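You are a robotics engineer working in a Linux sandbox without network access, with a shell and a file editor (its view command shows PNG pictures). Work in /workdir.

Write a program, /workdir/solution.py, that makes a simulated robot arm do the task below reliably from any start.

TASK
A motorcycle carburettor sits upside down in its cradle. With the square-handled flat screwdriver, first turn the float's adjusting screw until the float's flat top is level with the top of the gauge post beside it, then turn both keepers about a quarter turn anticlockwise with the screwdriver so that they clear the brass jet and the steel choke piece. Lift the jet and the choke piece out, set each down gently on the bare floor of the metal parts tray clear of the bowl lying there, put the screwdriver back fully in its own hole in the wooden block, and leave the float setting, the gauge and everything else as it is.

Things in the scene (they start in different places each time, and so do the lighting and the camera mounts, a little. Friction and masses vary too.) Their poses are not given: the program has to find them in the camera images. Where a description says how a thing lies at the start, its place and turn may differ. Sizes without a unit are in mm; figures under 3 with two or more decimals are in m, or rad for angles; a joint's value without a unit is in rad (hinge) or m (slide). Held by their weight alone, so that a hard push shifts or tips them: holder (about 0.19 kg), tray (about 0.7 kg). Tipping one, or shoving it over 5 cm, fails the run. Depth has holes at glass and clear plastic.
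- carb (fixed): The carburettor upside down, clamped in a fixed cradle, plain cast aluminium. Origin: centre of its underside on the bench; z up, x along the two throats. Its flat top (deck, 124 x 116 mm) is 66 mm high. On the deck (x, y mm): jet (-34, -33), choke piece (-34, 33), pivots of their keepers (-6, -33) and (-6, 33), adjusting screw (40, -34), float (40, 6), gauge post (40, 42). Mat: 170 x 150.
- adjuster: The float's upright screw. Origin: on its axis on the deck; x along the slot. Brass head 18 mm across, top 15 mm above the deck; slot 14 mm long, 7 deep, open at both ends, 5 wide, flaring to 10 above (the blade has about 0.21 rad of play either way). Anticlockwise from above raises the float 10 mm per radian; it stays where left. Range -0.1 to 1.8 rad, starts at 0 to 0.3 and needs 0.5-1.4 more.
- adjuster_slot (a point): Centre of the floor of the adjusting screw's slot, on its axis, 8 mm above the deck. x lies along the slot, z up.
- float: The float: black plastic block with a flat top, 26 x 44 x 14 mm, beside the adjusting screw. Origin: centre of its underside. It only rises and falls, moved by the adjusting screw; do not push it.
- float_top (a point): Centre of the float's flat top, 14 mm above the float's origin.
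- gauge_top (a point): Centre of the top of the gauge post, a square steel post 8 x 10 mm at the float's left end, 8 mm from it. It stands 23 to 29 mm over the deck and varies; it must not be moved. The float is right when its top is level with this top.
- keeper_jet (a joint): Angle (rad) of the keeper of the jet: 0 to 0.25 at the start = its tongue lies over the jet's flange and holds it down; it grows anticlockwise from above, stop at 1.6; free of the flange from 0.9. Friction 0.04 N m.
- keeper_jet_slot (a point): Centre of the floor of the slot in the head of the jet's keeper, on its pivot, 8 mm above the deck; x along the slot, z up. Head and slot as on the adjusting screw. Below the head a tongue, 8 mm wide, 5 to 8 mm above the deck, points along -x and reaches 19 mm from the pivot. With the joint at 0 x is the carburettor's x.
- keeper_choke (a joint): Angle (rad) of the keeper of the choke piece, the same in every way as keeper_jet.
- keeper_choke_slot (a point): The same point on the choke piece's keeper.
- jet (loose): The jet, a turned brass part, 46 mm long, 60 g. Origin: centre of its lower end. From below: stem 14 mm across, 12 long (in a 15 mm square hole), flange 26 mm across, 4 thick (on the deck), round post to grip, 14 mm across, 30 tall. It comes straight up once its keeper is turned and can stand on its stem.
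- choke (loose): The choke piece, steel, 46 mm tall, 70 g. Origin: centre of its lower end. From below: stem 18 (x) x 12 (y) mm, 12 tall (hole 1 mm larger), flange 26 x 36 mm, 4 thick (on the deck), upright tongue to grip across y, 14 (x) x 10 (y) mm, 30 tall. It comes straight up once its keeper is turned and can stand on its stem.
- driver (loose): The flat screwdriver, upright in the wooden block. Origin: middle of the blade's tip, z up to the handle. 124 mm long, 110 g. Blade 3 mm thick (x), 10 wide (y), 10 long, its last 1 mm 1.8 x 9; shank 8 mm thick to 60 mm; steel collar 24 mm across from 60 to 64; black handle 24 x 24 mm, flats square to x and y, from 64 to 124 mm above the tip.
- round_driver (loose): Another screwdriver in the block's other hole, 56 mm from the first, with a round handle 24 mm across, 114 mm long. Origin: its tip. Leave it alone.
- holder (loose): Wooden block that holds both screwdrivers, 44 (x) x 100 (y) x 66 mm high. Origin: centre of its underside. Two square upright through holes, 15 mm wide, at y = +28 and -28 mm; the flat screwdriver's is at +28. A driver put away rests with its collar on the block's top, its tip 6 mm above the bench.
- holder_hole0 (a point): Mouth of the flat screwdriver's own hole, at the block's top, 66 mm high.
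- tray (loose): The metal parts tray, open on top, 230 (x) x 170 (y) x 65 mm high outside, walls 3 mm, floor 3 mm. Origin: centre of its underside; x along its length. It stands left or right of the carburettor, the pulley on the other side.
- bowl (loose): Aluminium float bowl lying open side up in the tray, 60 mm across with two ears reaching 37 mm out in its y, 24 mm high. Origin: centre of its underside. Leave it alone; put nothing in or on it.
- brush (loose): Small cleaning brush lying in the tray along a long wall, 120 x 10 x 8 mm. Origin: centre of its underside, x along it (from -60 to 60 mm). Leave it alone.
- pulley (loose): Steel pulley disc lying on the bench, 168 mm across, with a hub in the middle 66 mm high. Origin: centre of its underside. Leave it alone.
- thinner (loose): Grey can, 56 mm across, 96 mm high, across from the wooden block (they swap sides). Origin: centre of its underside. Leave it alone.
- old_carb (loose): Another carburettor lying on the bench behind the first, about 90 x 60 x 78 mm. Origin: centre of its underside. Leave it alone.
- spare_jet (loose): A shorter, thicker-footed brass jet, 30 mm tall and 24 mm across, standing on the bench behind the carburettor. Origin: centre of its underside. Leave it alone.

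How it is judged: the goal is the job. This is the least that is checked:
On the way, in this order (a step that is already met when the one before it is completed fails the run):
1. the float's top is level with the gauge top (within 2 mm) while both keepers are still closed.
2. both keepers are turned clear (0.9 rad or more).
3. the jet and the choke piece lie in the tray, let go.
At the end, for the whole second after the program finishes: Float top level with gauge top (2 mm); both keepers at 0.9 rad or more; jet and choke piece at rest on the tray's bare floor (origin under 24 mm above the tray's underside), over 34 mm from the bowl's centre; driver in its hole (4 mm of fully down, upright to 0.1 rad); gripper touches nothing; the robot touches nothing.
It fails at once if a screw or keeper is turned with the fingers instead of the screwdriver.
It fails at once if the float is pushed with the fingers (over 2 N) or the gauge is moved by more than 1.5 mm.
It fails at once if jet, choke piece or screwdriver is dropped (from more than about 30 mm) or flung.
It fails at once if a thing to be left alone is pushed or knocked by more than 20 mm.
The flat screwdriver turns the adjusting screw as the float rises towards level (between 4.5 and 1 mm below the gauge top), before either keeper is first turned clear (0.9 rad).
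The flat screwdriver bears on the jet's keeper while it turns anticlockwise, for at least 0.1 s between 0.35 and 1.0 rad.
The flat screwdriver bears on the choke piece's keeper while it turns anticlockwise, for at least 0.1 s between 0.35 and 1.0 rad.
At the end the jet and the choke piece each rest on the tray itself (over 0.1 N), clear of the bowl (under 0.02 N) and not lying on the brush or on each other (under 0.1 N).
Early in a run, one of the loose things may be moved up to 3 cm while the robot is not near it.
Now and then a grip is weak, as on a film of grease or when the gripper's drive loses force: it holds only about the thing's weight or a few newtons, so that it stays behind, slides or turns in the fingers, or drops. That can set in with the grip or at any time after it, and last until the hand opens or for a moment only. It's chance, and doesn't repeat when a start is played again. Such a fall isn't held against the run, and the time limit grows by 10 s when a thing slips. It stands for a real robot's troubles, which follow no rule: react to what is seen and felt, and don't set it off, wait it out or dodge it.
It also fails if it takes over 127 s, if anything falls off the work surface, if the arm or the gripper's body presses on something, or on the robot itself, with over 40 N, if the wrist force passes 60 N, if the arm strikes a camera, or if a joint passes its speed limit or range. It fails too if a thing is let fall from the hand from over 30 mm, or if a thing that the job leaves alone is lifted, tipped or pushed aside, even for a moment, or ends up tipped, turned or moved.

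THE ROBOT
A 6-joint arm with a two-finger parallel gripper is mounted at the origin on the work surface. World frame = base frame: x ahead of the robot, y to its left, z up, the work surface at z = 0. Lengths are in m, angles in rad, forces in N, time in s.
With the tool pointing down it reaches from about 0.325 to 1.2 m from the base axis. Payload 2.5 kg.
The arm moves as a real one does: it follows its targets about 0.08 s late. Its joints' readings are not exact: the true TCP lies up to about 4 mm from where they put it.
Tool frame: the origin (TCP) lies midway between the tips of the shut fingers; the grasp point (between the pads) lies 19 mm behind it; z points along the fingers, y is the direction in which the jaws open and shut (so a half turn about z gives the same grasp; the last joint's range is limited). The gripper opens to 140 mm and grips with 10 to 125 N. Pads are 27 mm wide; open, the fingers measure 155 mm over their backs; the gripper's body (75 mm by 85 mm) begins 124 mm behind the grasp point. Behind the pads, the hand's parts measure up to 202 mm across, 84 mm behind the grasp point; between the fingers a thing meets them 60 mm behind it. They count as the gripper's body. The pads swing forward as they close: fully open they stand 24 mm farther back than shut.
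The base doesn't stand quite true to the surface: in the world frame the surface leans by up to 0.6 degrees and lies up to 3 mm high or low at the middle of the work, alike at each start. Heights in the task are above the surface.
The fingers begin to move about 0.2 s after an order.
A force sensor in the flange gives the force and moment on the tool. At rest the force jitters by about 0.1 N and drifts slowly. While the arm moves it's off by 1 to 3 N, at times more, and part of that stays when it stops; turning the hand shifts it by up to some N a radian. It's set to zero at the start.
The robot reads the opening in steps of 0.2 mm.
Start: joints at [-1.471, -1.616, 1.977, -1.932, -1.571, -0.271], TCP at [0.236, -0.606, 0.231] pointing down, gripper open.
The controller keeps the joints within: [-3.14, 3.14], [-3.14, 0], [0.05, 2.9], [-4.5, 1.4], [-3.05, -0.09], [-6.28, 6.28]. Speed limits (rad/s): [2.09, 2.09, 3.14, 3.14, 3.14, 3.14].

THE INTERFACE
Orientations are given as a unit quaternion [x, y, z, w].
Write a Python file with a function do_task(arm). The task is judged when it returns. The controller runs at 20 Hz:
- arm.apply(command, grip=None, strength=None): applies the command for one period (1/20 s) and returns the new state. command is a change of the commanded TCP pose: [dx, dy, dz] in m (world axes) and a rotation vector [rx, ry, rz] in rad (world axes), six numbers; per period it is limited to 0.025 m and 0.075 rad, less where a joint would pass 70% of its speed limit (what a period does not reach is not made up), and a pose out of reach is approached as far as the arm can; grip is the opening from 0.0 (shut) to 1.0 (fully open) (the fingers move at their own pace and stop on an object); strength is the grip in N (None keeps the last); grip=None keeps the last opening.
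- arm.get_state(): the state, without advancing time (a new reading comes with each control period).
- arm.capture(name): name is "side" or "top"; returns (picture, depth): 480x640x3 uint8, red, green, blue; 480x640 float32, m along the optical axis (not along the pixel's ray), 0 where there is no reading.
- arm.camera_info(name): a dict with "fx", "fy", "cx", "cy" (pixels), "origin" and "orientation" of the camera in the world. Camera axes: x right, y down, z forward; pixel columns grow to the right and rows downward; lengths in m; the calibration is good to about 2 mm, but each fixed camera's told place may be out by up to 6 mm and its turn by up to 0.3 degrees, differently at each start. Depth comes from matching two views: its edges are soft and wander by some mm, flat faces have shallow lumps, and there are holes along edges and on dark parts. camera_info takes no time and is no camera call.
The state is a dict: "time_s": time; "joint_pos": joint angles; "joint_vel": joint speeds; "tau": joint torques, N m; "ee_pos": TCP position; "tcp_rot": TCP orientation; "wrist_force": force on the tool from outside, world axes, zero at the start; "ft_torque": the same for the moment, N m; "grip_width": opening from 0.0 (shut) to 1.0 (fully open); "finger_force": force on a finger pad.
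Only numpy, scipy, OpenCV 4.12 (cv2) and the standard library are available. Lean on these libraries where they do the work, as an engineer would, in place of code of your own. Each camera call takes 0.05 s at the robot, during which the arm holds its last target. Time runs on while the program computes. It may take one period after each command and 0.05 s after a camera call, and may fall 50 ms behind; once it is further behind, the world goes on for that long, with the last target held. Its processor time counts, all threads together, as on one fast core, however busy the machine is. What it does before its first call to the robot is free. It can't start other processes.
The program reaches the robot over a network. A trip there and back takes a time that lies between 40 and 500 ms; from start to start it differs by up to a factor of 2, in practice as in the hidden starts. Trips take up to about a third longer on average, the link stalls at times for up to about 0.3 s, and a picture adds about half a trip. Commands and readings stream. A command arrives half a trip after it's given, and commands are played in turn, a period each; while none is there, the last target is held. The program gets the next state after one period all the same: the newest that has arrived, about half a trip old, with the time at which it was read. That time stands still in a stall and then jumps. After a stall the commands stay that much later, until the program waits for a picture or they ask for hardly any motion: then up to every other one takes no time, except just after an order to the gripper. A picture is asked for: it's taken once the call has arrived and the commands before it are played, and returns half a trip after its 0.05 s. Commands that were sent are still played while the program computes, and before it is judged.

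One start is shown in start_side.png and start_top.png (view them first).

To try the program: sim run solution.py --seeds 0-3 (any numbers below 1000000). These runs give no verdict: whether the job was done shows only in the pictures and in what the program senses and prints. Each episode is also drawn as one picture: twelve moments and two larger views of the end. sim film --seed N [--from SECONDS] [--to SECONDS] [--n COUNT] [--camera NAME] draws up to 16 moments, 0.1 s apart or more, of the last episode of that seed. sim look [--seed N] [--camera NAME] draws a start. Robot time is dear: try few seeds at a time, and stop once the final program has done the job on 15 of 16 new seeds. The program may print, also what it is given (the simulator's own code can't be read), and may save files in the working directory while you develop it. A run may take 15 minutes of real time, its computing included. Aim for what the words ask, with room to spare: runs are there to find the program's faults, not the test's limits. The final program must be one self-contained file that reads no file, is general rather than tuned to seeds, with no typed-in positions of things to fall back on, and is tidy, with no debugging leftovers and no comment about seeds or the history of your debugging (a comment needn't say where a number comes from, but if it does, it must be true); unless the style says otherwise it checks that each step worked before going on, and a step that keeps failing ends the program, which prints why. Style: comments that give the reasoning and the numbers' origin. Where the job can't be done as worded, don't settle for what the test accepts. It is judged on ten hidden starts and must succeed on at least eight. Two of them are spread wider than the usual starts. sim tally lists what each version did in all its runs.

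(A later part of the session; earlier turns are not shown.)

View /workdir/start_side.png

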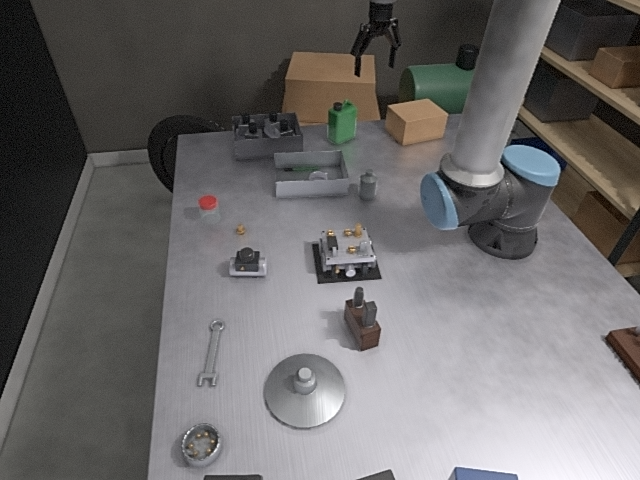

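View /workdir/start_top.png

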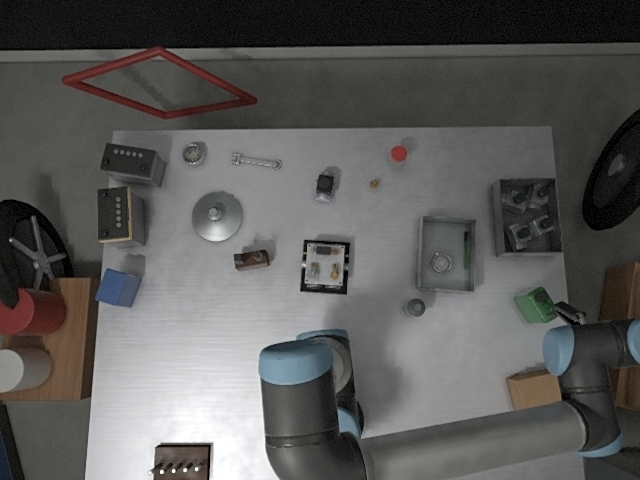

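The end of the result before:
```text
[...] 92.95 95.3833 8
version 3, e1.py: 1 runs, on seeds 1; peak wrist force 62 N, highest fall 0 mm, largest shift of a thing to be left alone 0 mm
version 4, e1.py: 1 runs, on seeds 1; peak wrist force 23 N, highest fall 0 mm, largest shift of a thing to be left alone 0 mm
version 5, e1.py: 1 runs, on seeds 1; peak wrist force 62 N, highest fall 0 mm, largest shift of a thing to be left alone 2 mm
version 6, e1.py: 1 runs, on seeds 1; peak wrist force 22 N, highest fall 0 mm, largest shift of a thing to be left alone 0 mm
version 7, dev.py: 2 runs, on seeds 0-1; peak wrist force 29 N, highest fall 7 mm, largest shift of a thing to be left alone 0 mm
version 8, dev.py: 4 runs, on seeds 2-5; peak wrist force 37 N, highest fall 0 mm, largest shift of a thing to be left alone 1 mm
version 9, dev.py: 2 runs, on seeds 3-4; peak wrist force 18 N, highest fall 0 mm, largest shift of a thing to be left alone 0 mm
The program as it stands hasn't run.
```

```bash
cd /workdir; python3 - <<'E'
from ed import edit
edit([
("WIND_UP = 0.13 ","WIND_UP = 0.17 "),
("< 0.6 * GRIP or","< 0.75 * GRIP or"),
("grip=grip, strength=GRIP)","grip=grip, strength=self.strength)"),
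("        self.opening = FULL_OPENING\n","        self.opening, self.strength = FULL_OPENING, FEEL\n"),
("wrist sees 60 N\n","wrist sees 60 N\nFEEL = 10                   # N, the least the gripper can do\n"),
('''is between the pads."""\n''','''is between the pads."""\n        self.strength = GRIP\n'''),
("    def firm(self","# ------------------",'''    def firm(self, gap=0.0):
        """Leans 0.8 mm on a held thing that rests `gap` above something: a weak grip slides instead."""
        z, start = self.pos[2], len(self.history)
        self.move(z=z - gap - 0.8 * MM)
        self.wait(0.1)
        self.step(np.r_[self.pos[:2], z])
        deadline = self.state["time_s"] + 0.9
        while self.state["time_s"] < deadline:
            forces = [s["wrist_force"][2] for s in self.history[start:]]
            if max(forces) - np.median(forces[:5]) > 4.5:
                return not self.slack()
            self.step()
        return False


'''),
("""            if hand.firm(gap=0.5 * MM) and not hand.slackened:
                force = np.linalg.norm(hand.mean(lambda: hand.side_force(self.reach), 2))
""","""            if hand.firm(gap=0.5 * MM) and not hand.slackened:
                hand.wait(0.3)
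                force = np.linalg.norm(hand.mean(lambda: hand.side_force(self.reach), 2))
"""),
("            stayed = self.turn_blade((gauge","    def return_driver",'''            slot = (gauge - FLOAT_AT_ZERO) / FLOAT_PITCH
            followed = self.turn_blade(slot)
            self.hover(JET_KEEPER, KEEPER_SHUT, 25, 25)
            seen = float_height(self.look("side"), self.carb_from_side)
            self.say(f"float turned up to {gauge:.1f} mm; the side camera sees it at {seen:.1f} mm")
            # The camera counts only if it saw the float within its known range at the start.
            if abs(self.float_seen - FLOAT_AT_ZERO - 1.5) < 3 and abs(seen - gauge) > 3.5:
                slot = max((seen - FLOAT_AT_ZERO) / FLOAT_PITCH, 0.15)
            elif followed:
                return
        raise Failure("cannot set the float")

    def open_keeper(self, name, spot):
        clearance = HEAD_TOP + 10
        for aside in ((0, 0), (0, 0), (0, 3), (0, -3)):
            if self.seat_blade(np.add(spot, aside), KEEPER_SHUT, clearance) and self.turn_blade(KEEPER_OPEN):
                self.say(f"{name} turned clear")
                return
            self.feel_deck()
            self.feel_edge()
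            clearance = GAUGE_HIGH + 12
        raise Failure(f"cannot turn the {name}")

'''),
("KEEPER_OPEN = 1.5 ","KEEPER_SHUT = 0.125         # the middle of the starting range\nKEEPER_OPEN = 1.5 "),
("            if contact is not None and contact < self.tip_z(xy, BLOCK_TOP - 15):\n","""            # The collar lands early if the screwdriver has slid down, and unfelt if the grip is weak.
            if hand.slack() if contact is None else contact < home + (45 if hand.slackened else 15) * MM:
"""),
("        self.say(f\"blade {self.off","        self.say(f\"blade {self.off"),
("        self.block_view = side\n","        self.block_view = side\n        print('side block', (ModelFit(side, block_model, self.block + self.side_offset).solve()[0] - self.block - self.side_offset).round(4), self.block.round(3), top.bench.round(4))\n"),
])
E
sh go.sh 6-11 | grep -v -E 'turned clear|set down|put back' | tr '\n' '|' | sed 's/|seed/\n\nseed/g'
```

```text
seed 6: ran (90.75 s, 0.68 s of it while the program computed)|  {'wrist_N': 40.81, 'joint_speed': 0.47}| log 0.26543| side block [-0.0037 0.0018 -0.0252] [ 0.362 -0.29 -0.247] [-0.0016 0.0007 0.0118]| 6.5 s jet felt [-0. -0.6]| 10.4 s jet felt [-0. 0.]| 12.1 s block shift 0.00 px, match 0.94| 15.8 s screwdriver taken| 22.5 s deck 6.92 peak 9.5| 26.1 s blade 0.1 mm off centre| 32.8 s gauge felt 23.0 mm over the deck, peak 5.7| 37.2 s floor -0.20 peak 11.5 moved [ 0.1 -0.7]| 39.7 s force 0.2 at [ 40.1 -34.8]| 40.8 s float turned up to 23.0 mm; the side camera sees it at 22.5 mm| 44.7 s floor -0.12 peak 12.3 moved [ 0.1 -1.1]| 48.0 s force 0.3 at [ -6.1 -34.1]| 52.4 s floor 0.00 peak 11.1 moved [ 0.1 -1.2]| 55.7 s force 0.3 at [-6.1 31.8]| 57.7 s block shift 0.46 px, match 0.92| 63.3 s home 0.07 peak 16.8 moved [0. 0.]| 76.3 s tray 0.78 peak 9.7| 86.5 s tray 0.83 peak 9.5| force dips []

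seed 7: ran (87.92 s, 0.65 s of it while the program computed)|  {'wrist_N': 18.9, 'joint_speed': 0.47}| log 0.22508| side block [ 0.0028 -0.0015 0.0033] [ 0.416 0.247 -0.123] [ 0.0013 0.003 -0.0066]| 6.3 s jet felt [ 0.3 -2.1]| 10.0 s jet felt [-3.3 -0.5]| 11.4 s block shift 0.00 px, match 0.99| 15.4 s screwdriver taken| 19.8 s deck -0.53 peak 9.0| 23.5 s blade 1.6 mm off centre| 28.7 s gauge felt 25.1 mm over the deck, peak 5.3| 33.2 s floor -0.13 peak 10.2 moved [-0. 0.]| 36.0 s force 0.1 at [ 40.1 -34.1]| 37.2 s float turned up to 25.1 mm; the side camera sees it at 25.0 mm| 40.8 s floor -0.13 peak 10.8 moved [-0. 0.]| 44.3 s force 0.1 at [ -5.9 -33. ]| 48.7 s floor -0.02 peak 12.7 moved [-0. 0.]| 52.0 s force 0.1 at [-5.7 32.8]| 53.5 s block shift 0.22 px, match 0.97| 58.8 s home 0.67 peak 13.4 moved [ 0. -0.]| 72.4 s tray 0.07 peak 12.0| 83.7 s tray -0.24 peak 3.0| force dips []

seed 8: ran (97.8 s, 0.62 s of it while the program computed)|  {'wrist_N': 21.62, 'joint_speed': 0.48}| log 0.26027| side block [-0.0002 0.0045 -0.0084] [ 0.401 0.328 -0.169] [-0.003 0.0039 0.0079]| 6.5 s jet felt [0.6 2.2]| 10.5 s jet felt [-0. 0.]| 12.6 s block shift 0.31 px, match 0.90| 16.2 s no firm grip on the screwdriver| 19.9 s screwdriver taken| 23.9 s deck 2.98 peak 11.4| 28.2 s blade 2.9 mm off centre| 33.5 s gauge felt 25.7 mm over the deck, peak 7.4| 38.3 s floor -0.12 peak 12.7 moved [0. 0.]| 41.2 s force 0.0 at [ 39.1 -33.6]| 42.5 s float turned up to 25.7 mm; the side camera sees it at 26.0 mm| 46.5 s floor -0.21 peak 12.8 moved [-0. 0.]| 49.9 s force 0.0 at [ -6.9 -32.7]| 54.6 s floor -0.10 peak 13.4 moved [ 0. -0.]| 58.0 s force 0.0 at [-6.4 33.1]| 60.1 s block shift 0.11 px, match 0.98| 65.8 s home 0.95 peak 14.2 moved [0. 0.]| 79.7 s tray 1.02 peak 12.9| 85.3 s no firm grip on the choke piece| 93.2 s tray 0.87 peak 15.1| force dips [(15.14, 3.7), (84.24, 6.5)]

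seed 9: ran (96.13 s, 0.59 s of it while the program computed)|  {'wrist_N': 20.61, 'joint_speed': 0.54}| log 0.23870| side block [ 0.0029 -0.0049 -0.0144] [ 0.359 -0.396 -0.242] [-0.0014 0.0032 0.0006]| 6.7 s jet felt [-1. -4.4]| 10.5 s jet felt [-5.5 1.2]| 12.4 s block shift 0.25 px, match 0.95| 16.6 s screwdriver taken| 22.0 s deck -0.43 peak 13.2| 26.5 s blade 4.3 mm off centre| 32.5 s gauge felt 24.6 mm over the deck, peak 7.1| 37.5 s floor 0.05 peak 14.2 moved [-0. -0.4]| 40.3 s force 0.1 at [ 39.5 -34.3]| 41.5 s float turned up to 24.6 mm; the side camera sees it at 23.5 mm| 45.7 s floor -0.02 peak 14.9 moved [-0. -0.5]| 49.1 s force 0.1 at [ -6.9 -33.5]| 53.9 s floor -0.14 peak 13.5 moved [-0.1 -0.8]| 57.3 s force 0.0 at [-6.6 32.2]| 59.4 s block shift 0.16 px, match 0.93| 65.6 s home 0.64 peak 17.5 moved [0. 0.]| 78.6 s tray 0.74 peak 15.2| 91.3 s tray 6.75 peak 21.9| force dips [(84.13, 6.6)]

seed 10: ran (90.75 s, 0.69 s of it while the program computed)|  {'wrist_N': 17.55, 'joint_speed': 0.59}| log 0.26516| side block [-0.0003 0.0002 -0.0603] [ 0.307 -0.331 0.035] [-0.0045 0.009 0.0086]| 6.1 s jet felt [-0.4 -2.3]| 10.0 s jet felt [-0. 0.]| 11.7 s block shift 0.16 px, match 0.94| 15.5 s screwdriver taken| 20.3 s deck 0.01 peak 8.6| 23.6 s blade 0.1 mm off centre| 29.3 s gauge felt 24.5 mm over the deck, peak 5.2| 33.8 s floor 0.33 peak 10.9 moved [-0. -0.1]| 36.5 s force 0.1 at [ 39.6 -34.1]| 37.7 s float turned up to 24.5 mm; the side camera sees it at 24.5 mm| 41.2 s floor 0.13 peak 10.0 moved [0. 0.]| 44.5 s force 0.1 at [ -6.7 -33.1]| 48.9 s floor -0.10 peak 10.2 moved [-0. -0.1]| 52.2 s force 0.1 at [-6.6 32.8]| 54.2 s block shift 0.00 px, match 0.96| 59.7 s home 0.13 peak 13.6 moved [0. 0.]| 72.8 s tray -1.32 peak 11.4| 78.3 s no firm grip on the choke piece| 86.6 s tray -1.22 peak 12.2| force dips [(77.18, 2.9)]

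seed 11: ran (83.67 s, 0.72 s of it while the program computed)|  {'wrist_N': 16.64, 'joint_speed': 0.56}| log 0.23531| side block [ 0.0008 0.0041 -0.0458] [ 0.392 -0.211 0.073] [-0.0061 0.0031 0.0073]| 6.2 s jet felt [0. 0.]| 10.1 s jet felt [-0. 0.]| 11.4 s block shift 0.00 px, match 0.96| 15.0 s screwdriver taken| 19.1 s deck 0.68 peak 7.8| 22.7 s blade 1.4 mm off centre| 27.4 s gauge felt 25.7 mm over the deck, peak 5.0| 31.7 s floor -0.01 peak 9.5 moved [-0. 0.5]| 34.5 s force 0.0 at [ 39.9 -33.5]| 35.8 s float turned up to 25.7 mm; the side camera sees it at 24.5 mm| 39.2 s floor -0.17 peak 10.8 moved [0. 0.]| 42.5 s force 0.1 at [ -5.9 -32.7]| 46.9 s floor -0.16 peak 11.5 moved [-0. 0.]| 50.1 s force 0.0 at [-6.1 33.2]| 51.8 s block shift 0.11 px, match 0.98| 57.7 s home -0.53 peak 17.6 moved [ 0. -0.]| 70.3 s tray 0.33 peak 9.0| 79.7 s tray 0.81 peak 2.6| force dips []|6 run|
```

```bash
cd /workdir; cat > fin.py <<'E'
import pickle,sys,numpy as np,cv2
from solution import *
rows=[]
for n in sys.argv[1:]:
    L,P=pickle.load(open('logs/%s.pk'%n,'rb'))
    F=np.array([np.linalg.norm(s['wrist_force']) for s in L])
    print(n,[(round(L[i]['time_s'],1),L[i]['tag'][:25],round(F[i])) for i in range(5,len(F)-5) if F[i]>25 and F[i]==F[i-5:i+5].max()])
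    g=lambda im:np.clip((im/np.percentile(im,97))**.8*230,0,255).astype(np.uint8)[...,::-1]
    tops=[p[2][0][130:360,140:530] for p in P if p[0]=='top']
    d=np.clip(128+2*(tops[-2].astype(float)-tops[0]),0,255).astype(np.uint8)
    rows.append(np.hstack([cv2.resize(d,(475,280)),g(P[-2][2][0][125:405,170:490])]))
rows+=[rows[0]*0]*(len(rows)%2)
cv2.imwrite('o.png',np.vstack([np.hstack(rows[i:i+2]) for i in range(0,len(rows),2)]))
E
python3 fin.py 0.26543 0.22508 0.26027 0.23870 0.26516 0.23531; python3 tr.py 0.22508 82.9 84 2; python3 tr.py 0.26543 17.7 19 2
```

View /workdir/o.png

```text
0.26543 [(21.0, 'back_off<touch<hover', 43)]
0.22508 []
0.26027 []
0.23870 []
0.26516 []
0.23531 []
82.90 z28.3/29.0 y-0.05 fz-0.8 t0.02,0.04,0.031 w9.3 f14.8 touch<move_part<run
83.01 z28.0/28.8 y-0.05 fz-0.2 t-0.00,0.03,0.018 w9.3 f14.8 
83.11 z27.8/28.5 y-0.05 fz-0.0 t-0.00,0.03,0.008 w9.3 f14.8 
83.20 z27.5/28.3 y-0.05 fz-0.3 t0.02,0.03,0.037 w9.3 f14.8 
83.31 z28.8/28.2 y-0.05 fz2.0 t0.16,0.10,0.026 w9.3 f15.1 back_off<touch<move_part
83.38 z28.8/28.0 y-0.05 fz2.3 t0.21,0.09,0.024 w9.3 f15.1 
83.51 z28.8/27.7 y-0.05 fz2.1 t0.19,0.05,0.010 w9.3 f15.2 
83.61 z28.8/28.2 y-0.05 fz0.3 t0.03,0.05,0.014 w9.3 f15.0 
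83.68 z28.8/28.7 y-0.05 fz-0.0 t0.02,0.05,0.037 w9.3 f15.0 
83.81 z28.4/28.7 y-0.05 fz-0.0 t-0.01,0.04,0.013 w9.3 f15.0 move<move_part<run
83.89 z28.3/28.7 y-0.05 fz0.1 t0.02,0.04,0.009 w9.3 f15.0 release<move_part<run
84.00 z28.3/28.7 y-0.05 fz-0.1 t-0.01,0.06,0.021 w9.3 f15.0 
17.73 z204.7/244.4 y1.52 fz-1.1 t0.14,0.00,-0.258 w23.4 f19.0 move<hover<feel_deck
17.84 z193.6/244.4 y1.53 fz-0.7 t0.13,0.03,-0.233 w23.4 f19.0 
17.94 z191.4/242.5 y1.54 fz0.2 t-0.03,0.08,-0.233 w23.4 f19.0 settle<touch<hover
18.03 z191.4/234.1 y1.54 fz0.8 t-0.16,0.12,-0.234 w23.4 f19.0 
18.14 z191.4/216.6 y1.54 fz-0.4 t-0.17,0.11,-0.229 w23.4 f19.0 
18.24 z191.4/200.8 y1.54 fz-2.5 t-0.17,0.14,-0.233 w23.4 f19.0 
18.34 z191.4/192.4 y1.54 fz-2.4 t-0.18,0.11,-0.253 w23.4 f19.0 
18.44 z191.4/191.1 y1.54 fz-0.7 t-0.16,0.10,-0.236 w23.4 f19.0 
18.54 z191.4/191.2 y1.54 fz-0.6 t-0.17,0.09,-0.245 w23.4 f19.0 wait<touch<hover
18.64 z190.1/191.3 y1.54 fz-0.6 t-0.18,0.11,-0.239 w23.4 f19.0 touch<hover<feel_deck
18.74 z187.6/191.3 y1.54 fz-0.6 t-0.17,0.10,-0.248 w23.4 f19.0 
18.84 z185.1/191.3 y1.54 fz-0.5 t-0.19,0.11,-0.233 w23.4 f19.0 
18.94 z182.6/190.5 y1.54 fz0.1 t-0.18,0.11,-0.230 w23.4 f19.0
```

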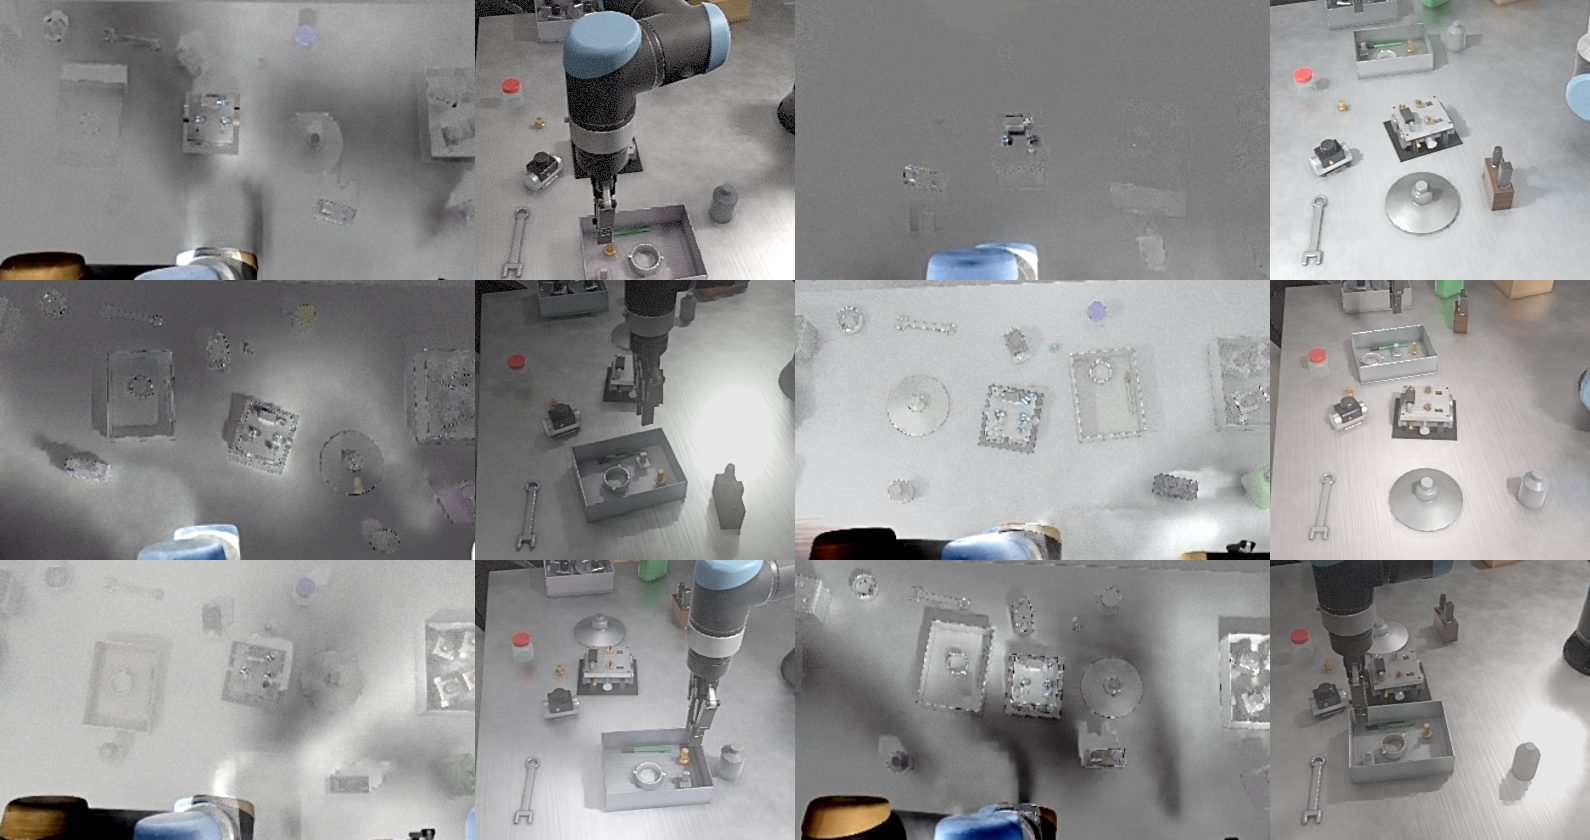

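```bash
cd /workdir; python3 - <<'E'
from ed import edit
s=open('solution.py').read()
head=s[:s.index("# ---------------------------------------------------------------------------------- the job")]
open('solution.py','w').write(head+'''# ---------------------------------------------------------------------------------- the job

class Job:
    """The steps of the job, and what has been learnt about the scene so far."""

    def __init__(self, arm):
        self.arm, self.hand = arm, Hand(arm)
        self.benches = {}       # each camera's own bench plane
        self.placed = []        # where parts lie in the tray

    def say(self, text):
        print(f"{self.hand.state['time_s']:5.1f} s  {text}")

    def look(self, camera):
        view = View(self.arm.camera_info(camera), *self.arm.capture(camera), self.benches.get(camera))
        self.benches[camera] = view.bench
        return view

    def look_from_aside(self):
        """A top view with the arm swung clear of the work, on the block's side."""
        hand = self.hand
        bearing = 1.45 if self.block[1] > 0 else -1.25      # the forearm runs to the right of the hand
        hand.move(z=max(hand.pos[2], TRAVEL * MM))
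        hand.move(0.45 * heading(bearing), max(hand.pos[2], 230 * MM))
        return self.look("top")

    def z(self, xy, height):
        """The arm's z at a height in mm over the bench."""
        return self.bench_z + self.lean @ (xy - self.carb[:2]) + height * MM

    @property
    def top_error(self):
        """What to add to a pose seen by the top camera: that camera's error at the carburettor."""
        return np.r_[(self.carb - self.carb_from_top)[:2], 0]

    def survey(self):
        top, side = self.look("top"), self.look("side")
        heights = top.height_map()
        self.carb_from_top = ModelFit(top, carb_model, search(heights, CARB_RELIEF, "carburettor", 0.7)).solve()
        self.carb_from_side = ModelFit(side, carb_model, self.carb_from_top).sweep().solve()
        self.carb = (self.carb_from_top + self.carb_from_side) / 2
        self.block = ModelFit(top, block_model, search(heights, BLOCK_RELIEF, "wooden block", 0.7)).sweep().solve()
        self.block_view = side
        # The camera's word on the float counts later only if it now sees it in its known range.
        self.float_visible = abs(float_height(side, self.carb_from_side) - FLOAT_AT_START) < 3
        # The bench is known to lie within 3 mm of z = 0 and the cameras are out by up to 6 mm,
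        # so their word on its height counts for a third.
        plane = (top.bench + side.bench) / 2
        self.lean = plane[:2]
        self.bench_z = plane @ np.r_[self.carb[:2], 1] / 3

    def register(self):
        """Finds the carburettor by touch. The fingers give sideways, which makes them safe feelers."""
        hand = self.hand
        hand.step(opening=60)       # 23 mm either side of the post
        hand.move(place(self.carb, JET), TRAVEL * MM, self.carb[2])
        for turn in (0, QUARTER):
            for height in (23, 18):     # over the keeper's head and under the post's top
                jet = place(self.carb, JET)
                hand.move(jet, self.z(jet, DECK + height), self.carb[2] + turn, speed=0.25)
                offset = hand.feel_post(JET_POST)
                if offset is not None:
                    break
            else:
                raise Failure("the fingers do not find the jet")
            self.carb[:2] += offset
        hand.move(z=TRAVEL * MM)

    def grasp(self, name, z, thinnest, thickest):
        """Goes down and grips the thing below the hand, afresh if the grip feels weak."""
        hand, opening = self.hand, self.hand.opening
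        hand.move(z=z, speed=0.25)
        for _ in range(3):
            if hand.close_on(thinnest, thickest) and hand.firm():
                return
            self.say(f"no firm grip on the {name}")
            hand.release(opening)
        raise Failure(f"cannot get a firm grip on the {name}")

    # ---- fetching and returning the screwdriver

    def tip_z(self, xy, height):
        """The TCP's z that puts the blade's tip a height in mm over the bench."""
        return self.z(xy, height) + self.reach

    def tip_xy(self, xy, yaw):
        """The TCP's xy that puts the middle of the blade over a point."""
        return xy - self.off_centre * heading(yaw)

    def go_over_hole(self, holding):
        """Hovers over the screwdriver's hole and returns the block's pose, found anew if it has moved."""
        for _ in range(2):
            block = self.block + self.top_error
            # Jaws across the block, away from the other screwdriver. The blade then lies along the tool's x.
            self.hand.move(place(block, OWN_HOLE), None if holding else TRAVEL * MM, block[2] + QUARTER)
            before, self.block_view = self.block_view, self.look("side")    # this camera sees under the hand
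            if before is None:
                break
            seen = self.block + np.r_[(self.carb_from_side - self.carb_from_top)[:2], 0]
            wood = before.silhouette(seen, rect(0, 0, 44, 100), 0, BLOCK_TOP, grow=2)
            handle = before.silhouette(seen, rect(*OWN_HOLE, HANDLE, HANDLE), BLOCK_TOP, 130, grow=2)
            shift, match = shift_between(before, self.block_view, wood & ~handle)
            if shift < 0.6 and match > 0.5:     # pixels, 1.5 to 3.5 mm
                break
            self.say("the block has moved")
            top = self.look_from_aside()
            relief, model = (BLOCK_RELIEF[:2], empty_block_model) if holding else (BLOCK_RELIEF, block_model)
            rough = search(top.height_map(), relief, "wooden block", 0.6, near=self.block)
            self.block, self.block_view = ModelFit(top, model, rough).sweep().solve(), None
        return block

    def take_driver(self):
        hand = self.hand
        hand.step(opening=2 * HANDLE)
        for _ in range(3):
            hole = place(self.go_over_hole(holding=False), OWN_HOLE)
            self.reach, self.off_centre = (HANDLE_GRIP - TIP_AT_REST) * MM, 0.0
            try:
                self.grasp("screwdriver", self.z(hole, HANDLE_GRIP), HANDLE, HANDLE)
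                hand.move(z=self.tip_z(hole, TRAVEL), speed=0.25)
                hand.settle()
                self.say("screwdriver taken")
                return
            except Dropped:
                self.say("the screwdriver stayed behind")
                hand.release(2 * HANDLE)
                hand.move(z=TRAVEL * MM)
        raise Failure("cannot take the screwdriver")

    def return_driver(self):
        hand = self.hand
        hand.move(z=self.tip_z(hand.pos[:2], TRAVEL), speed=0.25)
        block = self.go_over_hole(holding=True)
        # The blade has 2.5 mm of room along the block, which is also the way it can swing in the pads.
        for aside in ((0, 0), (0, -4), (0, 4), (0, -8), (0, 8), (5, 0), (-5, 0)):
            xy = place(block, np.add(OWN_HOLE, aside))
            hand.move(xy)
            hand.move(z=self.tip_z(xy, BLOCK_TOP + 4), speed=0.25)
            home = self.tip_z(xy, TIP_AT_REST)
            # The last stage stops short of where a tip that missed the block would meet the bench.
            contact, _ = hand.touch([(self.tip_z(xy, BLOCK_TOP - 4), 8 * MM),
                                     (home + (SLIDE if hand.slackened else 3) * MM, 50 * MM),
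                                     (home - 4 * MM, 3 * MM)], threshold=2, centring=self.reach)
            # The collar lands early if the screwdriver has slid down, and unfelt if the grip is weak.
            if hand.slack() if contact is None else contact < home + 25 * MM:
                hand.release(2 * HANDLE)
                hand.move(z=TRAVEL * MM, speed=0.25)
                self.say("screwdriver put back")
                return
            hand.move(z=self.tip_z(xy, BLOCK_TOP + 6))
        raise Failure("the screwdriver does not go into its hole")

    # ---- feeling and turning with the blade

    def hover(self, spot, angle, crossing, height):
        """Brings the tip over a spot, crossing at one height over the deck and ending at another."""
        hand, xy, yaw = self.hand, place(self.carb, spot), self.carb[2] + angle
        hand.move(z=max(hand.pos[2], self.tip_z(xy, DECK + crossing)), speed=0.15)
        hand.move(self.tip_xy(xy, yaw), yaw=yaw)
        if hand.slackened:      # the screwdriver may have slid down in the pads
            height += SLIDE
        hand.move(z=self.tip_z(xy, DECK + height), speed=0.15)
        return xy

    def renew_grip(self, attempt):
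        """Opens and closes the fingers while the screwdriver stands on its flat tip between them."""
        self.say("weak grip on the screwdriver; gripping afresh")
        hand = self.hand
        hand.held = None
        hand.step(opening=HANDLE + 6 + 4 * attempt)
        hand.wait(0.25)
        if not hand.close_on(HANDLE, HANDLE):
            raise Dropped

    def feel_deck(self):
        """Measures how far the tip reaches below the TCP, and renews a grip that proves weak."""
        hand = self.hand
        xy = self.hover(BARE_DECK, QUARTER, GAUGE_HIGH + 12, 8)
        lowest = self.z(xy, DECK + 55)      # the TCP, with the handle as far up in the pads as it may go
        last, renewals = None, 0
        for _ in range(7):
            hand.slackened = False
            expected = max(self.tip_z(xy, DECK), lowest)
            contact, peak = hand.touch([(expected + 2 * MM, 5 * MM), (min(expected, hand.pos[2]) - 6 * MM, 3 * MM)])
            if contact is None:     # a weak grip that was sliding from the start gives no jump
                self.reach = hand.pos[2] - self.z(xy, DECK)
                if hand.pos[2] < lowest:
                    break
                hand.move(z=hand.pos[2] + 2 * MM)
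                continue
            self.reach = contact - self.z(xy, DECK)
            weak = peak < 5 or hand.slackened
            if not weak and peak < SLIDING_FORCE:
                return
            # One soft touch may be the sensor's drift; a second shows that the tip is down.
            if weak and last is not None and abs(contact - last) < 3 * MM:
                hand.move(z=contact - 0.5 * MM)
                self.renew_grip(renewals)
                renewals += 1
            hand.move(z=contact + MM)
            last = contact
        raise Failure("the blade does not feel the deck")

    def feel_edge(self):
        """Measures how far the blade sits off the TCP along the pads, against the deck's side.

        The jaws centre the handle one way only; the other way it can be several mm out.
        """
        hand, outward = self.hand, heading(self.carb[2] + QUARTER)
        touching = place(self.carb, (BARE_DECK[0], DECK_EDGE + BLADE_WIDTH / 2))
        hand.move(z=self.tip_z(touching, DECK + 3))
        hand.move(self.tip_xy(touching, hand.yaw) + 8 * MM * outward)
        hand.move(z=self.tip_z(touching, DECK - 4))
        free = hand.feel_wall(-outward, 17 * MM, self.reach)
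        if free is not None:
            self.off_centre = (touching - free) @ outward
        return free is not None

    def find_tip(self):
        """Locates the blade in the hand. If it has swung in a weak grip, its hole squares it again."""
        for _ in range(2):
            self.feel_deck()
            if self.feel_edge():
                return
            self.say("the screwdriver has turned in the fingers")
            self.return_driver()
            self.take_driver()
        raise Failure("the blade does not feel the deck's side")

    def feel_gauge(self):
        """The gauge's height over the deck, or None if the touch was not a clean one."""
        hand, xy = self.hand, place(self.carb, GAUGE)
        # In sideways just over the highest the gauge can be: the blade gives way most easily so.
        hand.move(z=self.tip_z(xy, DECK + GAUGE_HIGH + 1.2), speed=0.15)
        hand.move(self.tip_xy(xy, hand.yaw), speed=0.1)
        # At this speed the arm overruns by under 1 mm, which arm and grip take up.
        contact, peak = hand.touch([(self.tip_z(xy, DECK + GAUGE_LOW - 1.5), 1.6 * MM)])
        if contact is None or peak < 3:
            return None
        height = (contact - self.tip_z(xy, DECK)) / MM
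        return height if GAUGE_LOW - 0.7 < height < GAUGE_HIGH + 0.7 else None

    def seat_blade(self, spot, angle, crossing):
        """Lowers the blade into a slot. Returns whether it met the slot's floor."""
        xy = self.hover(spot, angle, crossing, HEAD_TOP + 2)
        floor = self.tip_z(xy, DECK + SLOT_FLOOR)
        # Sliding down the flare takes a few N; only the floor gives more.
        contact, _ = self.hand.touch([(floor + 1.5 * MM, (5 if self.hand.slackened else 8) * MM),
                                      (floor - 1.5 * MM, 3 * MM)], threshold=4, centring=self.reach)
        return contact is not None and abs(contact - floor) < 0.9 * MM

    def turn_blade(self, angle):
        """Turns the seated screw to an angle. Returns whether the blade stayed in the slot.

        A blade that ends on the floor, on the screw's axis and free of sideways force, can only
        be in the slot, so the screw has followed it.
        """
        hand = self.hand
        end = self.carb[2] + angle + BLADE_PLAY + WIND_UP
        axis = hand.pos[:2] + self.off_centre * heading(hand.yaw)
        start = axis.copy()

        def turn_towards(goal, rate):
            yaw = hand.yaw + np.clip(goal - hand.yaw, -rate * PERIOD, rate * PERIOD)
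            axis[:] += hand.give_way(self.reach)
            hand.step(np.r_[self.tip_xy(axis, yaw), hand.pos[2]], yaw)

        for attempt in range(3):
            hand.slackened = False
            while not hand.slackened and hand.yaw < end - 1e-6:
                turn_towards(end, 0.9)
            hand.wait(0.2)      # the arm follows late
            # Back to the middle of the play, so that the blade leaves without dragging the screw.
            middle = hand.yaw - BLADE_PLAY - WIND_UP
            while hand.yaw > middle + 1e-6:
                turn_towards(middle, 1.2)
            if hand.firm(gap=0.5 * MM) and not hand.slackened:
                hand.wait(0.3)
                force = np.linalg.norm(hand.mean(lambda: hand.side_force(self.reach), 2))
                return force < 2.5 and np.linalg.norm(axis - start) < 3.5 * MM
            hand.move(z=hand.pos[2] - 0.5 * MM)
            self.renew_grip(attempt)
            hand.move(z=hand.pos[2] + 0.5 * MM)
        raise Failure("the grip on the screwdriver keeps failing")

    def set_float(self):
        slot = (FLOAT_AT_START - FLOAT_AT_ZERO) / FLOAT_PITCH       # the blade's play spans the starting range
        for aside in SLOT_TRIES:
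            self.find_tip()
            gauge = self.feel_gauge()
            # Finding the slot's floor where expected also shows that the tip has not slid since the deck.
            if gauge is None or not self.seat_blade(np.add(ADJUSTER, aside), slot, GAUGE_HIGH + 6):
                self.say("the gauge or the adjusting screw's slot was not felt where it should be")
                continue
            slot = (gauge - FLOAT_AT_ZERO) / FLOAT_PITCH
            followed = self.turn_blade(slot)
            self.hover(JET_KEEPER, KEEPER_SHUT, HEAD_TOP + 10, HEAD_TOP + 10)
            seen = float_height(self.look("side"), self.carb_from_side)
            self.say(f"float turned up to the gauge's {gauge:.1f} mm; the camera sees it at {seen:.1f} mm")
            if self.float_visible and seen < gauge - 3.5:       # a pixel short
                slot = max(seen - FLOAT_AT_ZERO, 1.5) / FLOAT_PITCH
            elif followed:
                return
        raise Failure("cannot set the float")

    def open_keeper(self, name, spot):
        for attempt, aside in enumerate(SLOT_TRIES):
            if attempt:
                self.say(f"the blade did not sit in the {name}")
                self.find_tip()
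            crossing = GAUGE_HIGH + 12 if attempt else HEAD_TOP + 10
            if self.seat_blade(np.add(spot, aside), KEEPER_SHUT, crossing) and self.turn_blade(KEEPER_OPEN):
                self.say(f"{name} turned clear")
                return
        raise Failure(f"cannot turn the {name}")

    # ---- the jet and the choke piece

    def survey_tray(self):
        """A fresh look, since things may have been moved. It also shows the screwdriver in its hole."""
        self.overview = self.look_from_aside()
        self.heights = self.overview.height_map()
        if at(cv2.dilate(self.heights, np.ones((9, 9))), place(self.block, OWN_HOLE)) < BLOCK_TOP + 25:
            raise Failure("the screwdriver does not stand in its hole")
        self.tray = search(self.heights, TRAY_RELIEF, "tray", 0.4)
        self.bowl, self.brush = tray_contents(self.overview, self.tray)

    def free_spot(self, extent):
        """The place on the tray's floor (in its frame) with the most room for part and fingers.

        They reach `extent` from the TCP in x and y. The first part leaves room for the second.
        """
        def gap(offset):
            return np.linalg.norm(np.maximum(abs(offset) - extent, 0), axis=-1)

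        spots = np.mgrid[-85:86:5, -50:51:5].reshape(2, -1).T
        # The knuckles reach about 65 mm out, but only above things 75 mm tall.
        tall = cv2.distanceTransform((self.heights < 75).astype(np.uint8), cv2.DIST_L2, 5) * View.CELL / MM
        room = np.min([*(TRAY_INSIDE - extent - abs(spots)).T, gap(spots - self.bowl) - BOWL_REACH,
                       abs(spots[:, 1] - self.brush) - 5 - FLANGE_REACH, at(tall, place(self.tray, spots)) - 65,
                       *(gap(spots - other) - FLANGE_REACH for other in self.placed)], axis=0)
        if not self.placed:
            room = np.minimum(room, np.minimum(room, gap(spots[:, None] - spots) - FLANGE_REACH).max(1)) + 0.01 * room
        if room.max() < 0:
            raise Failure("there is no room on the tray's floor")
        return spots[room.argmax()]

    def carry_to_tray(self, name, below, extent):
        """Lifts the gripped part, whose lowest point is `below` mm under the TCP, and sets it down."""
        hand = self.hand
        spot = self.free_spot(np.array(extent))
        goal = place(self.tray + self.top_error, spot)
        hand.move(z=hand.pos[2] + 16 * MM, speed=0.06)      # out of a 12 mm hole
        hand.move(z=self.z(goal, TRAVEL - 25 + below), speed=0.25)
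        hand.move(goal, yaw=self.tray[2])
        floor = self.z(goal, TRAY_FLOOR + below)
        hand.move(z=floor + (SLIDE + 8 if hand.slackened else 9) * MM, speed=0.25)
        contact, _ = hand.touch([(floor + 2 * MM, 5 * MM), (floor - 6 * MM, 2.5 * MM)], threshold=1.3)
        # A grip that holds little more than the part's weight lets it land unfelt.
        if contact is not None:
            hand.move(z=contact)
        else:
            self.say(f"the {name} landed too softly to be felt")
        hand.release(hand.held + 14)
        hand.move(z=TRAVEL * MM, speed=0.25)
        self.placed.append(spot)

    def find_fallen(self):
        """Where a part has fallen to: its pose, the height of what it lies on, and the view.

        The pose is None if nothing new is to be seen, as when the part is back in its hole.
        """
        view, carb = self.look_from_aside(), self.carb_from_top
        darker, lighter = changes(self.overview, view)
        # Parts taken away leave dark holes and lose their shadows; one set down casts a new one.
        for spot in (JET, CHOKE):
            lighter[view.silhouette(carb, disc(*spot, 100), DECK, DECK)] = 0
            darker[view.silhouette(carb, disc(*spot, 20), DECK, DECK)] = 0
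        change = darker + lighter
        for spot in self.placed:
            change[view.silhouette(self.tray, disc(*spot, 90), TRAY_FLOOR, 46)] = 0
        change *= view.silhouette(np.r_[(carb + self.tray)[:2] / 2, 0], rect(0, 0, 440, 640), 0, 0)
        _, strongest, _, peak = cv2.minMaxLoc(cv2.GaussianBlur(change, (0, 0), 3))
        if strongest < 0.02:
            return None, DECK, view
        v, u = np.nonzero(cv2.circle(np.zeros_like(change), peak, 10, 1, -1) * change > 0.03)
        for surface, frame, half in ((DECK, carb, (62, 58)), (TRAY_FLOOR, self.tray, TRAY_INSIDE), (0, carb, np.inf)):
            points = view.unproject(np.c_[u, v], surface + 12)
            if np.all(abs(local(frame, points.mean(0))) < half):
                break
        along = np.linalg.eigh(np.cov(points.T))[1][:, 1]
        return np.r_[points.mean(0), np.arctan(along[1] / along[0])], surface, view

    def fallen_grip_yaw(self, view, pose, surface):
        """The turn of the hand that is nearest to square across a lying part and has free fingers."""
        pads = np.mgrid[-16:17:8, -40:41:8].reshape(2, -1).T
        yaws = pose[2] + np.array([0, 0.3, -0.3, 0.6, -0.6, QUARTER])
        heights = view.height_map()
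        for yaw in yaws:
            xy = place(np.r_[pose[:2], yaw], pads[abs(pads[:, 1]) > 10])
            if surface == DECK:     # the things on the deck are too small for the depth
                gaps = np.linalg.norm(local(self.carb_from_top, xy)[:, None] - DECK_THINGS[:, :2], axis=2)
                if np.all(gaps > DECK_THINGS[:, 2]):
                    return yaw
            elif at(heights, xy).max() < 25:
                return yaw
        raise Failure("the fallen part lies where the fingers cannot reach it")

    def move_part(self, name, spot, thickness):
        hand, fallen = self.hand, None
        for _ in range(3):
            try:
                if fallen is None:
                    xy = place(self.carb, spot)
                    hand.step(opening=thickness + 22)
                    hand.move(xy, TRAVEL * MM, self.carb[2])
                    # Fingertips 15 mm over the deck: 11 mm over the flange, with 19 mm of post in the pads.
                    self.grasp(name, self.z(xy, DECK + 15), thickness, thickness)
                    self.carry_to_tray(name, 15 + STEM, (15, 30))
                else:
                    yaw, xy = self.fallen_grip_yaw(view, fallen, surface), (fallen + self.top_error)[:2]
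                    hand.step(opening=60)
                    hand.move(xy, TRAVEL * MM, yaw)
                    self.grasp(name, self.z(xy, surface + 7), 10, 46)
                    self.carry_to_tray(name, 7, (25, 40))
                self.say(f"{name} set down")
                return
            except Dropped:
                if min(s["wrist_force"][2] for s in hand.history[-25:]) < -12:
                    raise Failure(f"the {name} is still held down") from None
                self.say(f"the {name} has left the fingers")
                hand.release(thickness + 22)
                fallen, surface, view = self.find_fallen()
            if fallen is not None and surface == TRAY_FLOOR:
                lies = local(self.tray, fallen[:2])
                if np.linalg.norm(lies - self.bowl) > BOWL_REACH + 23 and abs(lies[1] - self.brush) > 5 + 23:
                    self.say(f"the {name} fell on the tray's bare floor")      # 23 mm is half its length
                    self.placed.append(lies)
                    return
        raise Failure(f"the {name} keeps slipping from the fingers")

    def run(self):
        self.survey()
        self.register()
        try:
            self.take_driver()
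            self.set_float()
            self.open_keeper("jet's keeper", JET_KEEPER)
            self.open_keeper("choke piece's keeper", CHOKE_KEEPER)
            self.return_driver()
        except Dropped:
            raise Failure("the screwdriver has fallen, and cannot be stood up again") from None
        # One hand cannot hold screwdriver and part at once, so the screwdriver goes back first.
        self.survey_tray()
        self.move_part("jet", JET, JET_POST)
        self.move_part("choke piece", CHOKE, CHOKE_TONGUE)
        self.hand.settle()


def do_task(arm):
    job = Job(arm)
    try:
        job.run()
        job.say("done")
    except Failure as reason:
        job.say(f"stopped: {reason}")
''')
edit([
("def free_spots","# ---------------------------------------------------------------------------------- moving",'''def changes(before, after):
    """How much darker and how much lighter each pixel has become, as a log ratio.

    Exposure drifts and edges jitter between pictures, so broad changes and whatever a
    neighbouring pixel had before do not count.
    """
    old, new = (cv2.GaussianBlur(np.log(view.picture + 20), (0, 0), 0.7) for view in (before, after))
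    new -= cv2.GaussianBlur(new - old, (0, 0), 15)
    near = np.ones((3, 3))
    return [np.maximum(excess.max(2) - 0.04, 0) for excess in (cv2.erode(old, near) - new, new - cv2.dilate(old, near))]


'''),
("def search(",'''def search('''),
("def search(heights",'''def at(cells, xy):
    """Values of a map of the bench at world points."""
    index = np.round((xy - View.LOW) / View.CELL).astype(int)
    return cells[tuple(np.clip(index, 0, np.array(cells.shape) - 1).T)]


def search(heights'''),
("def rect(",'''def local(pose, xy):
    """The reverse of place."""
    return (xy - pose[:2]) @ rot2(pose[2]) / MM


def rect('''),
("    def sample(",'''    def unproject(self, uv, height):
        """World xy of pixels that show something at a known height."""
        rays = np.c_[(uv - self.centre) / self.focal, np.ones(len(uv))] @ self.axes.T
        normal = np.r_[-self.bench[:2], 1]
        length = (self.bench[2] + height * MM - self.origin @ normal) / (rays @ normal)
        return (self.origin + rays * length[:, None])[:, :2]

    def sample('''),
("    def solve(self, steps","def tray_contents",'''    def solve(self):
        """The pose, by Gauss-Newton with differences wide enough to span the drawing's grain."""
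        pose, steps = self.start.copy(), np.array([MM, MM, 0.02])
        for _ in range(10):
            share = self.draw(pose)
            mask = self.compared(share)
            seen = self.crop[mask]
            error = self.misfit(share[mask], seen)
            slope = np.array([self.misfit(self.draw(pose + d)[mask], seen) - self.misfit(self.draw(pose - d)[mask], seen)
                              for d in np.diag(steps)]) / 2
            weighted = slope / (1 + (error / (4 * error.std())) ** 2)       # glints count less
            change = -np.linalg.solve(weighted @ slope.T + 1e-3 * np.eye(3), weighted @ error)
            pose += np.clip(1.3 * change, -3, 3) * steps
            if abs(change).max() < 0.1:
                break
        return pose


'''),
("def carb_model(pose):","class View",'''# Models for the colour picture are upright prisms (outline, bottom, top, kind), far ones first as
# the side camera sees them. The casting under the deck is too intricate to draw and is left out of
# the comparison. Its size, the deck's thickness and the corner screws were read off the pictures.
CARB_MODEL = [
    (rect(0, 0, 170, 150), 0, 1, "round"),
    (rect(0, 0, 146, 132), 0, 45, "ignored"),
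    (rect(0, 0, 124, 116), 54, DECK, "box"),
    *[(disc(x, y, 6), DECK, DECK, "round") for x in (-55, 55) for y in (-51, 51)],
    (disc(*ADJUSTER, 18), DECK, DECK + HEAD_TOP, "round"),
    (disc(*JET_KEEPER, 18), DECK + 5, DECK + HEAD_TOP, "round"),
    (disc(*JET, 26), DECK, DECK + 4, "round"),
    (disc(*JET, JET_POST), DECK + 4, DECK + POST_TOP, "round"),
    (rect(*FLOAT, 26, 44), DECK + FLOAT_AT_START - 14, DECK + FLOAT_AT_START, "box"),
    (rect(*GAUGE, 8, 10), DECK, DECK + (GAUGE_LOW + GAUGE_HIGH) / 2, "box"),
    (disc(*CHOKE_KEEPER, 18), DECK + 5, DECK + HEAD_TOP, "round"),
    (rect(*CHOKE, 26, 36), DECK, DECK + 4, "round"),
    (rect(*CHOKE, 14, CHOKE_TONGUE), DECK + 4, DECK + POST_TOP, "round"),
]
BLOCK_MODEL = [
    (rect(0, 0, 44, 100), 0, BLOCK_TOP, "box"),
    (disc(0, -28, 24), BLOCK_TOP, 120, "round"),
    (rect(*OWN_HOLE, HANDLE, HANDLE), BLOCK_TOP, 130, "box"),
]


'''),
("""        self.view, self.model, self.start = view, model, np.array(start, float)
        pose, prisms = model(self.start)
        uv = np.vstack([view.project(place(pose, outline), z) for outline, *ends, _ in prisms for z in ends])
""","""        self.view, self.model, self.start = view, model, np.array(start, float)
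        uv = np.vstack([view.project(place(start, outline), z) for outline, *ends, _ in model for z in ends])
"""),
("def draw(self, params)","def draw(self, pose)"),
("        pose, prisms = self.model(params)\n",""),
("kind in prisms:","kind in self.model:"),
("""            relief, model = (BLOCK_RELIEF[:2], empty_block_model) if holding else (BLOCK_RELIEF, block_model)
            rough = search(top.height_map(), relief, "wooden block", 0.6, near=self.block)
            self.block, self.block_view = ModelFit(top, model, rough)""","""            parts = 2 if holding else 3     # the flat screwdriver's handle comes last
            rough = search(top.height_map(), BLOCK_RELIEF[:parts], "wooden block", 0.6, near=self.block)
            self.block, self.block_view = ModelFit(top, BLOCK_MODEL[:parts], rough)"""),
("ModelFit(top, carb_model","ModelFit(top, CARB_MODEL"),("ModelFit(side, carb_model","ModelFit(side, CARB_MODEL"),("ModelFit(top, block_model","ModelFit(top, BLOCK_MODEL"),
("    def close_on(","    def release",'''    def close_on(self, thinnest, thickest):
        """Closes at 60 mm/s, so as not to knock the thing. Returns whether it is between the pads."""
        self.strength = GRIP
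        seen_open = False       # the first readings may still be from before the fingers opened
        for _ in range(round(3 / PERIOD)):
            self.step(opening=self.opening - 3 if self.opening > thinnest - 3 else 0)
            gripping = self.state["finger_force"] > 0.8 * GRIP
            seen_open |= self.state["finger_force"] < 1
            if self.opening == 0 and seen_open and (gripping or self.width < thinnest - 3):
                break
        self.wait(0.1)
        if not thinnest - 2.5 < self.width < thickest + 2.5:
            return False
        self.held, self.slackened = self.width, False
        return True

'''),
("HEAD_TOP, SLOT_FLOOR, POST_TOP = 15, 8, 34\n","HEAD_TOP, SLOT_FLOOR, POST_TOP = 15, 8, 34\nJET_POST, CHOKE_TONGUE, STEM, FLANGE_REACH = 14, 10, 12, 18\n"),
("BLADE_PLAY = 0.21\n","FLOAT_AT_START = 16.5       # give or take 1.5\nBLADE_PLAY = 0.21\n"),
("# The block and the screwdriver.\n","""SLOT_TRIES = ((0, 0), (0, 0), (0, 3), (0, -3))      # once more as it was, then across the slot
# Circles (x, y, radius) around what stands on the deck.
DECK_THINGS = np.array([(*ADJUSTER, 10), (*JET_KEEPER, 10), (*CHOKE_KEEPER, 10), (*GAUGE, 10),
                        (FLOAT[0], FLOAT[1] - 11, 19), (FLOAT[0], FLOAT[1] + 11, 19)])

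# The tray.
TRAY_INSIDE, TRAY_FLOOR, BOWL_REACH = np.array([112, 82]), 3, 37

# The block and the screwdriver.
"""),
("the gripper can do\n","""the gripper can do
SLIDING_FORCE = 24          # N; above this a held thing may have been pushed up in the pads
SLIDE = 12                  # allowed for when the grip has faltered; slides of up to 7 mm were seen
"""),
("""            contact = self.pos[2] + 1.5 * MM
            return contact, self.back_off(contact + 2 * MM) - hanging
""","""            contact = self.pos[2] + 3 * MM
            return contact, max(self.back_off(contact + 0.5 * MM) - hanging, SLIDING_FORCE)
"""),
])
edit([("""    except Dropped:
        _tb.print_exc(limit=3,file=_sys.stdout); self.hand.wait(.5); self.look_from_aside(-1); self.hand.move([.2355,-.6058],.2312,-1.2); raise
""","""    except Failure:
        _tb.print_exc(limit=4,file=_sys.stdout); raise
_t=Hand.touch
def _t2(self,st,**k):
    c,p=_t(self,st,**k); print('   %s %s/%.0fN'%(_sys._getframe(1).f_code.co_name[:9],None if c is None else round((c-st[-1][0])/MM,1),p)); return c,p
Hand.touch=_t2
""")],'wrap.py')
E
cat > inj1.py <<'E'

# fault injection: forced regrips on deck and in a slot; jet dropped while lifting; choke dropped in transit
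_n={'deck':0,'firm':0}
_t0=Hand.touch
def _ti(self,st,**k):
    c,p=_t0(self,st,**k)
    if _sys._getframe(2).f_code.co_name=='feel_deck':
        _n['deck']+=1
        if _n['deck']<=2: p=2
    return c,p
Hand.touch=_ti
_f0=Hand.firm
def _fi(self,gap=0.):
    r=_f0(self,gap)
    if gap:
        _n['firm']+=1
        if _n['firm']==1: return False
    return r
Hand.firm=_fi
E
cat > inj2.py <<'E'

_c0=Job.carry_to_tray; _done=set()
def _ci(self,name,below,extent):
    h=self.hand; n0=len(h.history); s0=h.step
    if name not in _done:
        _done.add(name); when=WHEN[name]
        def st(pos=None,yaw=None,opening=None):
            k=len(h.history)-n0
            s0(pos,yaw,h.held+12 if k==when else 0 if k==when+4 else opening)
        h.step=st
    try: _c0(self,name,below,extent)
    finally: h.step=s0
Job.carry_to_tray=_ci
_ff=Job.find_fallen
def _ff2(self):
    r=_ff(self); print('fallen',None if r[0] is None else (local(self.carb_from_top,r[0][:2]).round(),r[0][2].round(2)),r[1]); return r
Job.find_fallen=_ff2
E
(echo "WHEN={'jet':10,'choke piece':24}"; cat inj1.py inj2.py) > inj.py; sh go.sh 11 inj.py
```

```text
seed 11: ran (99.57 s, 0.69 s of it while the program computed)
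  {'wrist_N': 17.5, 'joint_speed': 0.56}
 log 0.23531
 15.0 s screwdriver taken
 feel_deck 6.6/2N
 feel_deck 6.0/2N
 21.6 s weak grip on the screwdriver; gripping afresh
 feel_deck 5.6/7N
 feel_gaug 4.3/4N
 seat_blad 1.5/11N
 39.7 s weak grip on the screwdriver; gripping afresh
 43.8 s float turned up to the gauge's 25.8 mm; the camera sees it at 24.0 mm
 seat_blad 1.4/12N
 50.7 s jet's keeper turned clear
 seat_blad 1.4/13N
 58.7 s choke piece's keeper turned clear
 return_dr 3.8/15N
 67.3 s screwdriver put back
 74.1 s the jet has left the fingers
 fallen None 66
 carry_to_ 6.3/9N
 88.5 s jet set down
 93.2 s the choke piece has left the fingers
 fallen (array([112., 152.]), np.float64(1.23)) 3
 Traceback (most recent call last):
 File "/workdir/dev.py", line 1128, in _run2
 try: _run(self)
 ~~~~^^^^^^
 File "/workdir/dev.py", line 1065, in run
 self.move_part("choke piece", CHOKE, CHOKE_TONGUE)
 ~~~~~~~~~~~~~~^^^^^^^^^^^^^^^^^^^^^^^^^^^^^^^^^^^^
 File "/workdir/dev.py", line 1030, in move_part
 yaw, xy = self.fallen_grip_yaw(view, fallen, surface), (fallen + self.top_error)[:2]
 ~~~~~~~~~~~~~~~~~~~~^^^^^^^^^^^^^^^^^^^^^^^
 File "/workdir/dev.py", line 1016, in fallen_grip_yaw
 raise Failure("the fallen part lies where the fingers cannot reach it")
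 program.Failure: the fallen part lies where the fingers cannot reach it
 97.1 s stopped: the fallen part lies where the fingers cannot reach it
 force dips [(22.09, 0.0), (40.12, 0.0), (73.81, 0.0), (92.9, 0.0)]
1 run
```

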